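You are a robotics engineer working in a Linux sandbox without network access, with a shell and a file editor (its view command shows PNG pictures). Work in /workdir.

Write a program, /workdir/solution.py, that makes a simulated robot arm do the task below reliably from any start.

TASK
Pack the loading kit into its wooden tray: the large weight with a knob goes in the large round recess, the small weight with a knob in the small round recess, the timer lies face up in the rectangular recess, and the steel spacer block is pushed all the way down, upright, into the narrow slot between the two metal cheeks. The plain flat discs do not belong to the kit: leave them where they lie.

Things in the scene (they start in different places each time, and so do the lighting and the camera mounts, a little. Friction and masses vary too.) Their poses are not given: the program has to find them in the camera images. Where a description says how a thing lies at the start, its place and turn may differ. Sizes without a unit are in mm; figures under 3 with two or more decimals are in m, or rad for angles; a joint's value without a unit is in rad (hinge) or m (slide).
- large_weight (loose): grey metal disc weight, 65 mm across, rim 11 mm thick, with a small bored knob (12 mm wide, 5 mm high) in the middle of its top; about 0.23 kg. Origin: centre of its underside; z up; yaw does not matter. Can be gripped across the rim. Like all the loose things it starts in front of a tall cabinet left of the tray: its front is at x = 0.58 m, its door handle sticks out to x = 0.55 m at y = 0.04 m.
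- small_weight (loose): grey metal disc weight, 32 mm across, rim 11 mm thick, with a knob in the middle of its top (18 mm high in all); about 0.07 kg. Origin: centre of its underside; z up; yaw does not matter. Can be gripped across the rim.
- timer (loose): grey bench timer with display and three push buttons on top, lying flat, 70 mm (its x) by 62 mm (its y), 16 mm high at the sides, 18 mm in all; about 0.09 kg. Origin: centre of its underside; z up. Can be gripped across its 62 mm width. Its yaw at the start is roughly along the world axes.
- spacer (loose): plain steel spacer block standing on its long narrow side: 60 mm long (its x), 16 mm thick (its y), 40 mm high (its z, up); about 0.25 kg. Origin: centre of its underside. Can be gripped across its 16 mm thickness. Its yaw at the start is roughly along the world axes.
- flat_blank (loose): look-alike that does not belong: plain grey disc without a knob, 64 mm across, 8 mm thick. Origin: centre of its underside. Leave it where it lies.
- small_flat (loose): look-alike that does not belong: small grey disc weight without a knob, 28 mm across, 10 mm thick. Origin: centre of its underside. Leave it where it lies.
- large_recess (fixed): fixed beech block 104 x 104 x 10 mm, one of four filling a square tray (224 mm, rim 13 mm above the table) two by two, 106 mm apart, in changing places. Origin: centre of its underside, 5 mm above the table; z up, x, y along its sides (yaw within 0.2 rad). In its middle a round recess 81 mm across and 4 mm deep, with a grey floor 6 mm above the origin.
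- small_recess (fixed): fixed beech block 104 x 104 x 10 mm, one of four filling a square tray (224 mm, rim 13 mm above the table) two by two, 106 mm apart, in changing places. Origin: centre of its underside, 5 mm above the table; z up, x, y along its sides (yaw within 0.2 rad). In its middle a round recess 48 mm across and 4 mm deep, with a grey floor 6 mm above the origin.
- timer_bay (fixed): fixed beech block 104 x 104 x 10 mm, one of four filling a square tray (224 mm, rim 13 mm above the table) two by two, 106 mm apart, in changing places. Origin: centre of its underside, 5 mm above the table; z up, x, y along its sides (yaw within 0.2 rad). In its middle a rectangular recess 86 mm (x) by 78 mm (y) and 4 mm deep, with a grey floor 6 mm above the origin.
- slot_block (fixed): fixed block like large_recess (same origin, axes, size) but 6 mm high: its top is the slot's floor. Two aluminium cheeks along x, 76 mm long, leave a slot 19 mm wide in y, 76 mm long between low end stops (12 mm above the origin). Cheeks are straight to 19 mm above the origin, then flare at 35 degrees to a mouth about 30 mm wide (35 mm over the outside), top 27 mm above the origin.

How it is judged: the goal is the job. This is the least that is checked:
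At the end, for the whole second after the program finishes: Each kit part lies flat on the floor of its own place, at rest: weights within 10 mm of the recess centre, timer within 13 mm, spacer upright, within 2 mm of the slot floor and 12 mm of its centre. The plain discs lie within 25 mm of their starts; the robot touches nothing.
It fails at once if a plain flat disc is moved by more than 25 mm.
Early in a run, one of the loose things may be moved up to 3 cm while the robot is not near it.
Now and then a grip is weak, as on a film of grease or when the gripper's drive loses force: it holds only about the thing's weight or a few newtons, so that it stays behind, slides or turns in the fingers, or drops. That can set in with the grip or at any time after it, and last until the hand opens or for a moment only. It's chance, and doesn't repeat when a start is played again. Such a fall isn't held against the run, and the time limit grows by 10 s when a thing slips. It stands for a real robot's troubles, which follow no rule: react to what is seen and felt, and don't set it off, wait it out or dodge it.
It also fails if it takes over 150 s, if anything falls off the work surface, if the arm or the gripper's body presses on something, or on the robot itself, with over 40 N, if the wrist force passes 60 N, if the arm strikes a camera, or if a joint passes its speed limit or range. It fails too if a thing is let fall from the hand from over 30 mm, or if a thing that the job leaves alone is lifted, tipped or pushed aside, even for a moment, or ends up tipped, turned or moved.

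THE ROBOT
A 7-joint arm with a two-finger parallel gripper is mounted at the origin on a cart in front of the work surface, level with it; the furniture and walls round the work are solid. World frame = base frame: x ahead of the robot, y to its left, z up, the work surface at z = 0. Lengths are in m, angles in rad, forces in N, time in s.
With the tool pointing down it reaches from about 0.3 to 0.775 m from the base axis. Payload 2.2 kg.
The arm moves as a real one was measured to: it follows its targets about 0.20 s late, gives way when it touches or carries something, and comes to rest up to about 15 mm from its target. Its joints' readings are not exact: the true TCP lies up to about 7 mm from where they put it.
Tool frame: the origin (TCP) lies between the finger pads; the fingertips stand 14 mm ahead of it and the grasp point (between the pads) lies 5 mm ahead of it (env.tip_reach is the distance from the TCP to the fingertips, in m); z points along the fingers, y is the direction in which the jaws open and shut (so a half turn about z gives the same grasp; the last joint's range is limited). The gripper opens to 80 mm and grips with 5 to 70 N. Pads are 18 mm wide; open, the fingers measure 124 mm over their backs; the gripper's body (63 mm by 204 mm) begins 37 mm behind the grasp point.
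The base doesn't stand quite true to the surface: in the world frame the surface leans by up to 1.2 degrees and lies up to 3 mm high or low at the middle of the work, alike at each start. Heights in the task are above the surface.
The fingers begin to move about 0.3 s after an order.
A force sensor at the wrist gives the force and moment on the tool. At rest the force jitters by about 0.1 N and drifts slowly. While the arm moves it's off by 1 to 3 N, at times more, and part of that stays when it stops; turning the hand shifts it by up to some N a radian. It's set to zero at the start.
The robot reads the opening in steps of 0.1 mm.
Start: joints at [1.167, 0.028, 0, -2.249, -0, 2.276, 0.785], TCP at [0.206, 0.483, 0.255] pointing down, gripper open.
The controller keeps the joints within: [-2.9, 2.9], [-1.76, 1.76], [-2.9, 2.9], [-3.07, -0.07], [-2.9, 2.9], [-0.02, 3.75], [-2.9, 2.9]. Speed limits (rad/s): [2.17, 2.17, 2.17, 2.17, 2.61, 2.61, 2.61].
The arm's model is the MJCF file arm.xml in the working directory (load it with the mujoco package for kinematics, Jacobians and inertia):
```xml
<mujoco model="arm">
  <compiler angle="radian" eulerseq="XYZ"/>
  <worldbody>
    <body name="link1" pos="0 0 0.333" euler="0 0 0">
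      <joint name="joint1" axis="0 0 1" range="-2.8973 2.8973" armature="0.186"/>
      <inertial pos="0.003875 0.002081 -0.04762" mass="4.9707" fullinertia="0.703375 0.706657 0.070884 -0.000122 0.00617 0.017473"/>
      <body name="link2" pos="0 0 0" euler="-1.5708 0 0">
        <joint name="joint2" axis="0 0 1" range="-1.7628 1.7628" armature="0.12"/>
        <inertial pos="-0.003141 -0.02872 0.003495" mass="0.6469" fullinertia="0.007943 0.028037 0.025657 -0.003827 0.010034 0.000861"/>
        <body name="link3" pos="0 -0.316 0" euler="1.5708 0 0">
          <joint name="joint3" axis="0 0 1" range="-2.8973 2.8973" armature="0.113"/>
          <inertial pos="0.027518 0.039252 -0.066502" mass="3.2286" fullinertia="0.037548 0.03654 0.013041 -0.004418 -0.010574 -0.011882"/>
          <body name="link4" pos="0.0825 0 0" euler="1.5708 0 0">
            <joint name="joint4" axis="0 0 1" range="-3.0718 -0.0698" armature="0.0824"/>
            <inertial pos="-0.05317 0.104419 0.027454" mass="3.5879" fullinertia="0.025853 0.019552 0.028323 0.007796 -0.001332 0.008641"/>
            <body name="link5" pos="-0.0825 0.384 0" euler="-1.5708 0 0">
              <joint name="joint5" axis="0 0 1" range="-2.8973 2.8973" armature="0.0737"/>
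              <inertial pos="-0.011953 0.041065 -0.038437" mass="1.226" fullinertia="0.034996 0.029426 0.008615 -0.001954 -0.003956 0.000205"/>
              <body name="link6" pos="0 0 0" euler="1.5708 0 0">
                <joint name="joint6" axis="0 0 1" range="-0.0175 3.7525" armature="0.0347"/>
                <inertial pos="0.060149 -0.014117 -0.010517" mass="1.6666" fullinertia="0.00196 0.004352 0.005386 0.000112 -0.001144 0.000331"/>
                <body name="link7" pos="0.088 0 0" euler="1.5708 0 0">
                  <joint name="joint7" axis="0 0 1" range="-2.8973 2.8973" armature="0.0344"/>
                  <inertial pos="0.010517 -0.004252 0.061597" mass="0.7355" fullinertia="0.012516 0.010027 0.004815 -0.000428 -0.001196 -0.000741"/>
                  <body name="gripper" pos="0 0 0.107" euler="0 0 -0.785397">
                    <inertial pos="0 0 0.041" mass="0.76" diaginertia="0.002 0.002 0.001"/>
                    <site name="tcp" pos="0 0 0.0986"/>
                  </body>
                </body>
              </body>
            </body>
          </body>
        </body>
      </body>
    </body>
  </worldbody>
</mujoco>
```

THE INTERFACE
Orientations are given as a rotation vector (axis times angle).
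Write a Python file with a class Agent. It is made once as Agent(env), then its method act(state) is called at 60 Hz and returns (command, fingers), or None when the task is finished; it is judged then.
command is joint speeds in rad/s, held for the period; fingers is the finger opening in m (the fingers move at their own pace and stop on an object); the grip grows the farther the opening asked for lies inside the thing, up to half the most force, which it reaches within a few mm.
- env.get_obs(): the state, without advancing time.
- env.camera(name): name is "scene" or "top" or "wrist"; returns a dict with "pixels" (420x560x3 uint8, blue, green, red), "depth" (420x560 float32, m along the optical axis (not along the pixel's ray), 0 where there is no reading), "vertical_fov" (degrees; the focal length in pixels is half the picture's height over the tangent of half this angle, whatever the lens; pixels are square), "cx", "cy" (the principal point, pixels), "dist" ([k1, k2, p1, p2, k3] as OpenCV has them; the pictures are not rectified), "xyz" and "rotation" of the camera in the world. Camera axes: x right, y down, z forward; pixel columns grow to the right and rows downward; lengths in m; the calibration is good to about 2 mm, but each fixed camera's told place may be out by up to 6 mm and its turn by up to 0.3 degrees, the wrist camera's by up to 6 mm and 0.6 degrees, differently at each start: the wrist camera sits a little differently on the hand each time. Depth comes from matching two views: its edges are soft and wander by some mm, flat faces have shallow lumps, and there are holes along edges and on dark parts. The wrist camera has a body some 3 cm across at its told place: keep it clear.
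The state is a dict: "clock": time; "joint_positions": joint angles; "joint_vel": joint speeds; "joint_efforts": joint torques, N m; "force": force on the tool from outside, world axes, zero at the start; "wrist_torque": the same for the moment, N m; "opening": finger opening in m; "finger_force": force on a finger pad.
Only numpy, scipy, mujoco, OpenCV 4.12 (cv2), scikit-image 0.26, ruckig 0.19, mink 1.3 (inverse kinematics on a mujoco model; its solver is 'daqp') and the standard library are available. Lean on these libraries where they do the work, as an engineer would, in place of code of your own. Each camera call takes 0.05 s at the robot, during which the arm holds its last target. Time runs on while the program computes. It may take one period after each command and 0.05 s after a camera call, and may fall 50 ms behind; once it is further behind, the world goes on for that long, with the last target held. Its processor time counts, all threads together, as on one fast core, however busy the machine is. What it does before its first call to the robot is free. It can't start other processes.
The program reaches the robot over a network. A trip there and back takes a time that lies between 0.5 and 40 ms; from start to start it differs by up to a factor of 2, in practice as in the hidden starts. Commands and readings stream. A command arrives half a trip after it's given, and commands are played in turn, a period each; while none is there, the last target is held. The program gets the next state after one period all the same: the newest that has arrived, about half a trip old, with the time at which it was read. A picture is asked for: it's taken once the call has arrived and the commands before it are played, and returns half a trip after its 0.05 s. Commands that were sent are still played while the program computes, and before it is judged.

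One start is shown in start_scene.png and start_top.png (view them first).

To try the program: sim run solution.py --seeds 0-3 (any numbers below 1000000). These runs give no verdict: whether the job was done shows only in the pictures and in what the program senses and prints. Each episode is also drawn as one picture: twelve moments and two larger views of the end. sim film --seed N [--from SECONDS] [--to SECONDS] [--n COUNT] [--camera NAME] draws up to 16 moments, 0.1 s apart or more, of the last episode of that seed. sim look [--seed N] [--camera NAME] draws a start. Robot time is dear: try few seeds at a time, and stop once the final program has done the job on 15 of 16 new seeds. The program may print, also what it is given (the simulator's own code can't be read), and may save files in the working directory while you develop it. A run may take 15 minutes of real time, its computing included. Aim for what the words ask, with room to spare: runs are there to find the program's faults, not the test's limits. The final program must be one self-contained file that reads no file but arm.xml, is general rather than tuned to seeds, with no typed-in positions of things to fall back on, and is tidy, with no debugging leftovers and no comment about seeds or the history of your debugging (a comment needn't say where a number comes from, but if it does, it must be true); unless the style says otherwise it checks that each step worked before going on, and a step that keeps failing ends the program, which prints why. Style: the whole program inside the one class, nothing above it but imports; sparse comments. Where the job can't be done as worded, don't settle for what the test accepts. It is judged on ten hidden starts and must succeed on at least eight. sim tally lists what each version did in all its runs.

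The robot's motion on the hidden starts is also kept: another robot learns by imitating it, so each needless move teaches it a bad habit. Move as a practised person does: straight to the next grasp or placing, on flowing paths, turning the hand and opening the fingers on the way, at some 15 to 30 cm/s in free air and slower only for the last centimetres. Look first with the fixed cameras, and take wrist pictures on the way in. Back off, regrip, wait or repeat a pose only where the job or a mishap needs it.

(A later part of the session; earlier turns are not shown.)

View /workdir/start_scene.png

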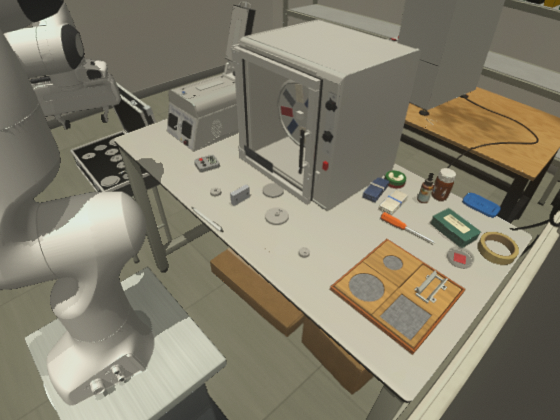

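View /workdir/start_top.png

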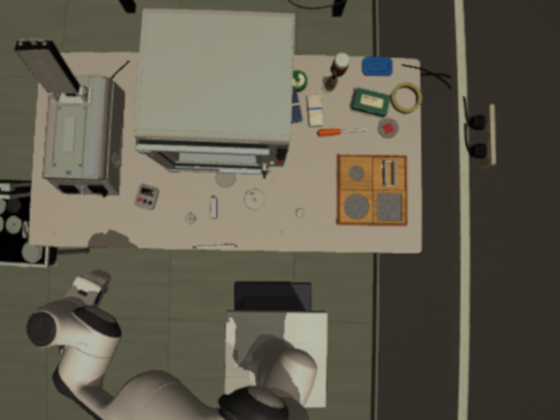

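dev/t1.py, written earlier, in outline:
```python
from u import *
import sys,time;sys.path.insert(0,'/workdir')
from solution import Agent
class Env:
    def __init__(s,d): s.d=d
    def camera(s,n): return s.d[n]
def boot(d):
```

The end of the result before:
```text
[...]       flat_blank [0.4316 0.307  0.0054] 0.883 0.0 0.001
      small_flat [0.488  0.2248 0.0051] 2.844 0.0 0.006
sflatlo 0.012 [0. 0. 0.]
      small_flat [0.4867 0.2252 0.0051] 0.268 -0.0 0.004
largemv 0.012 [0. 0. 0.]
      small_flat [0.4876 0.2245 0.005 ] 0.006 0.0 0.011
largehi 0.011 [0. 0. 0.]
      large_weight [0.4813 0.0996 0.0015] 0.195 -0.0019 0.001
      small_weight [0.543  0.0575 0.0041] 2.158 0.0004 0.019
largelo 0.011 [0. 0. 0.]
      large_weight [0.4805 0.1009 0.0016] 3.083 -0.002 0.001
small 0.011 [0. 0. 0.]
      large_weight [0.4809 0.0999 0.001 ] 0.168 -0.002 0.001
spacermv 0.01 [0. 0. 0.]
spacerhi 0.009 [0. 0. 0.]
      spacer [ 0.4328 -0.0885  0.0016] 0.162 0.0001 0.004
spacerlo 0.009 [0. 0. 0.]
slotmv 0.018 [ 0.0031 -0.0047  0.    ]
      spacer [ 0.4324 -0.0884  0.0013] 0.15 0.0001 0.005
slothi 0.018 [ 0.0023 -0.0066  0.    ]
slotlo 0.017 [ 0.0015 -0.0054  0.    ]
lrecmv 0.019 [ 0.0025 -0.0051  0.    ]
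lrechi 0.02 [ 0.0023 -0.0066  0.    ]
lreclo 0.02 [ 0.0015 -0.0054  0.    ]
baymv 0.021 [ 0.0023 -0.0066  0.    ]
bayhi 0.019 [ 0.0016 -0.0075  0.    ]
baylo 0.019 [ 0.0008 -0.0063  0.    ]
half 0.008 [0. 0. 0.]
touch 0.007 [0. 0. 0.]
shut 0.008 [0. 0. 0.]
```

View /workdir/pics/a.png

```bash
cd /workdir; cat > dev/t2.py <<'E'
from t1 import *
d=pickle.load(open(sorted(glob.glob('data/start_*'))[0],'rb'));a=boot(d)
log,pics=pickle.load(open('data/ex1.pkl','rb'));P={p[0]:p[1] for p in pics}
for tag,n in(('largelo','large_weight'),('largehi','small_weight'),('sflatlo','small_flat')):
    d['wrist']=P[tag];t=a.look()[n];v=a.wrist_view();r=np.linalg.norm(v.points[...,:2]-t.pos[:2],axis=-1)
    print(n,[round(float(np.median(v.height[abs(r-k/1000)<.0006])*1000),1) for k in range(1,int(t.size[0]*500)+3)])
cv2.imwrite('pics/b.png',np.hstack([cv2.resize(P['spacermv']['pixels'][200:,340:],None,fx=4,fy=4),cv2.resize(P['largehi']['pixels'][200:,140:360],None,fx=4,fy=4)]))
E
python3 dev/t2.py
```

View /workdir/pics/b.png

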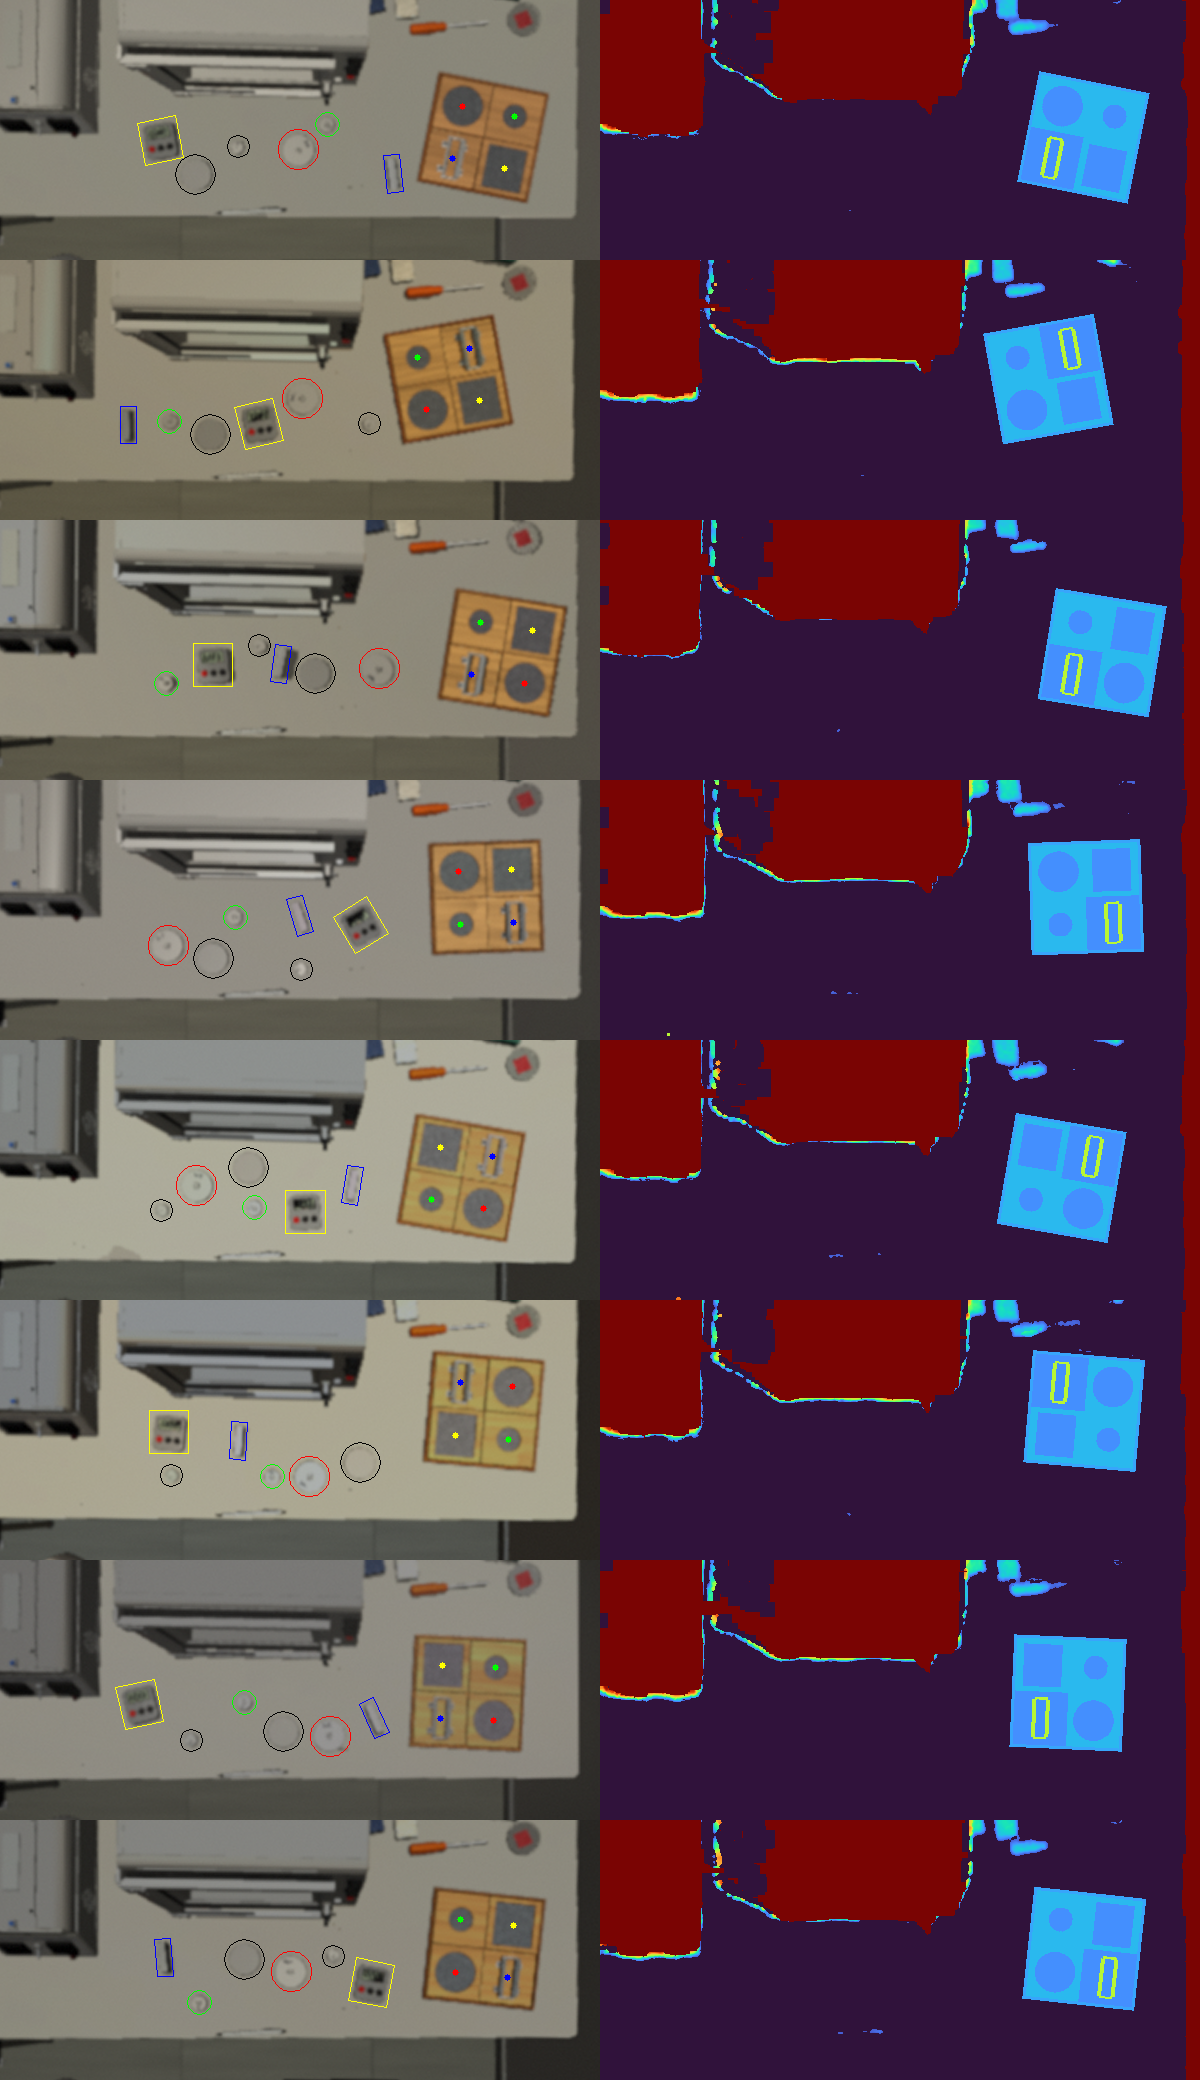

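```text
large_weight [12.8, 13.7, 15.2, 15.8, 15.8, 13.0, 9.2, 9.0, 9.0, 9.1, 9.1, 9.0, 9.0, 9.0, 9.0, 9.0, 9.0, 9.0, 9.0, 9.0, 9.0, 9.0, 9.0, 9.0, 9.0, 9.0, 9.1, 9.0, 9.1, 9.0, 8.9, 6.8, 1.1, 0.1]
small_weight [17.0, 17.6, 18.2, 16.6, 14.3, 11.7, 11.6, 11.6, 11.5, 11.5, 11.5, 11.5, 11.5, 11.5, 8.7, 4.4, 0.2, 0.1]
small_flat [9.4, 9.8, 10.0, 10.1, 10.0, 10.0, 10.0, 10.0, 10.0, 9.9, 9.9, 10.0, 9.6, 4.7, 0.1, 0.1]
```

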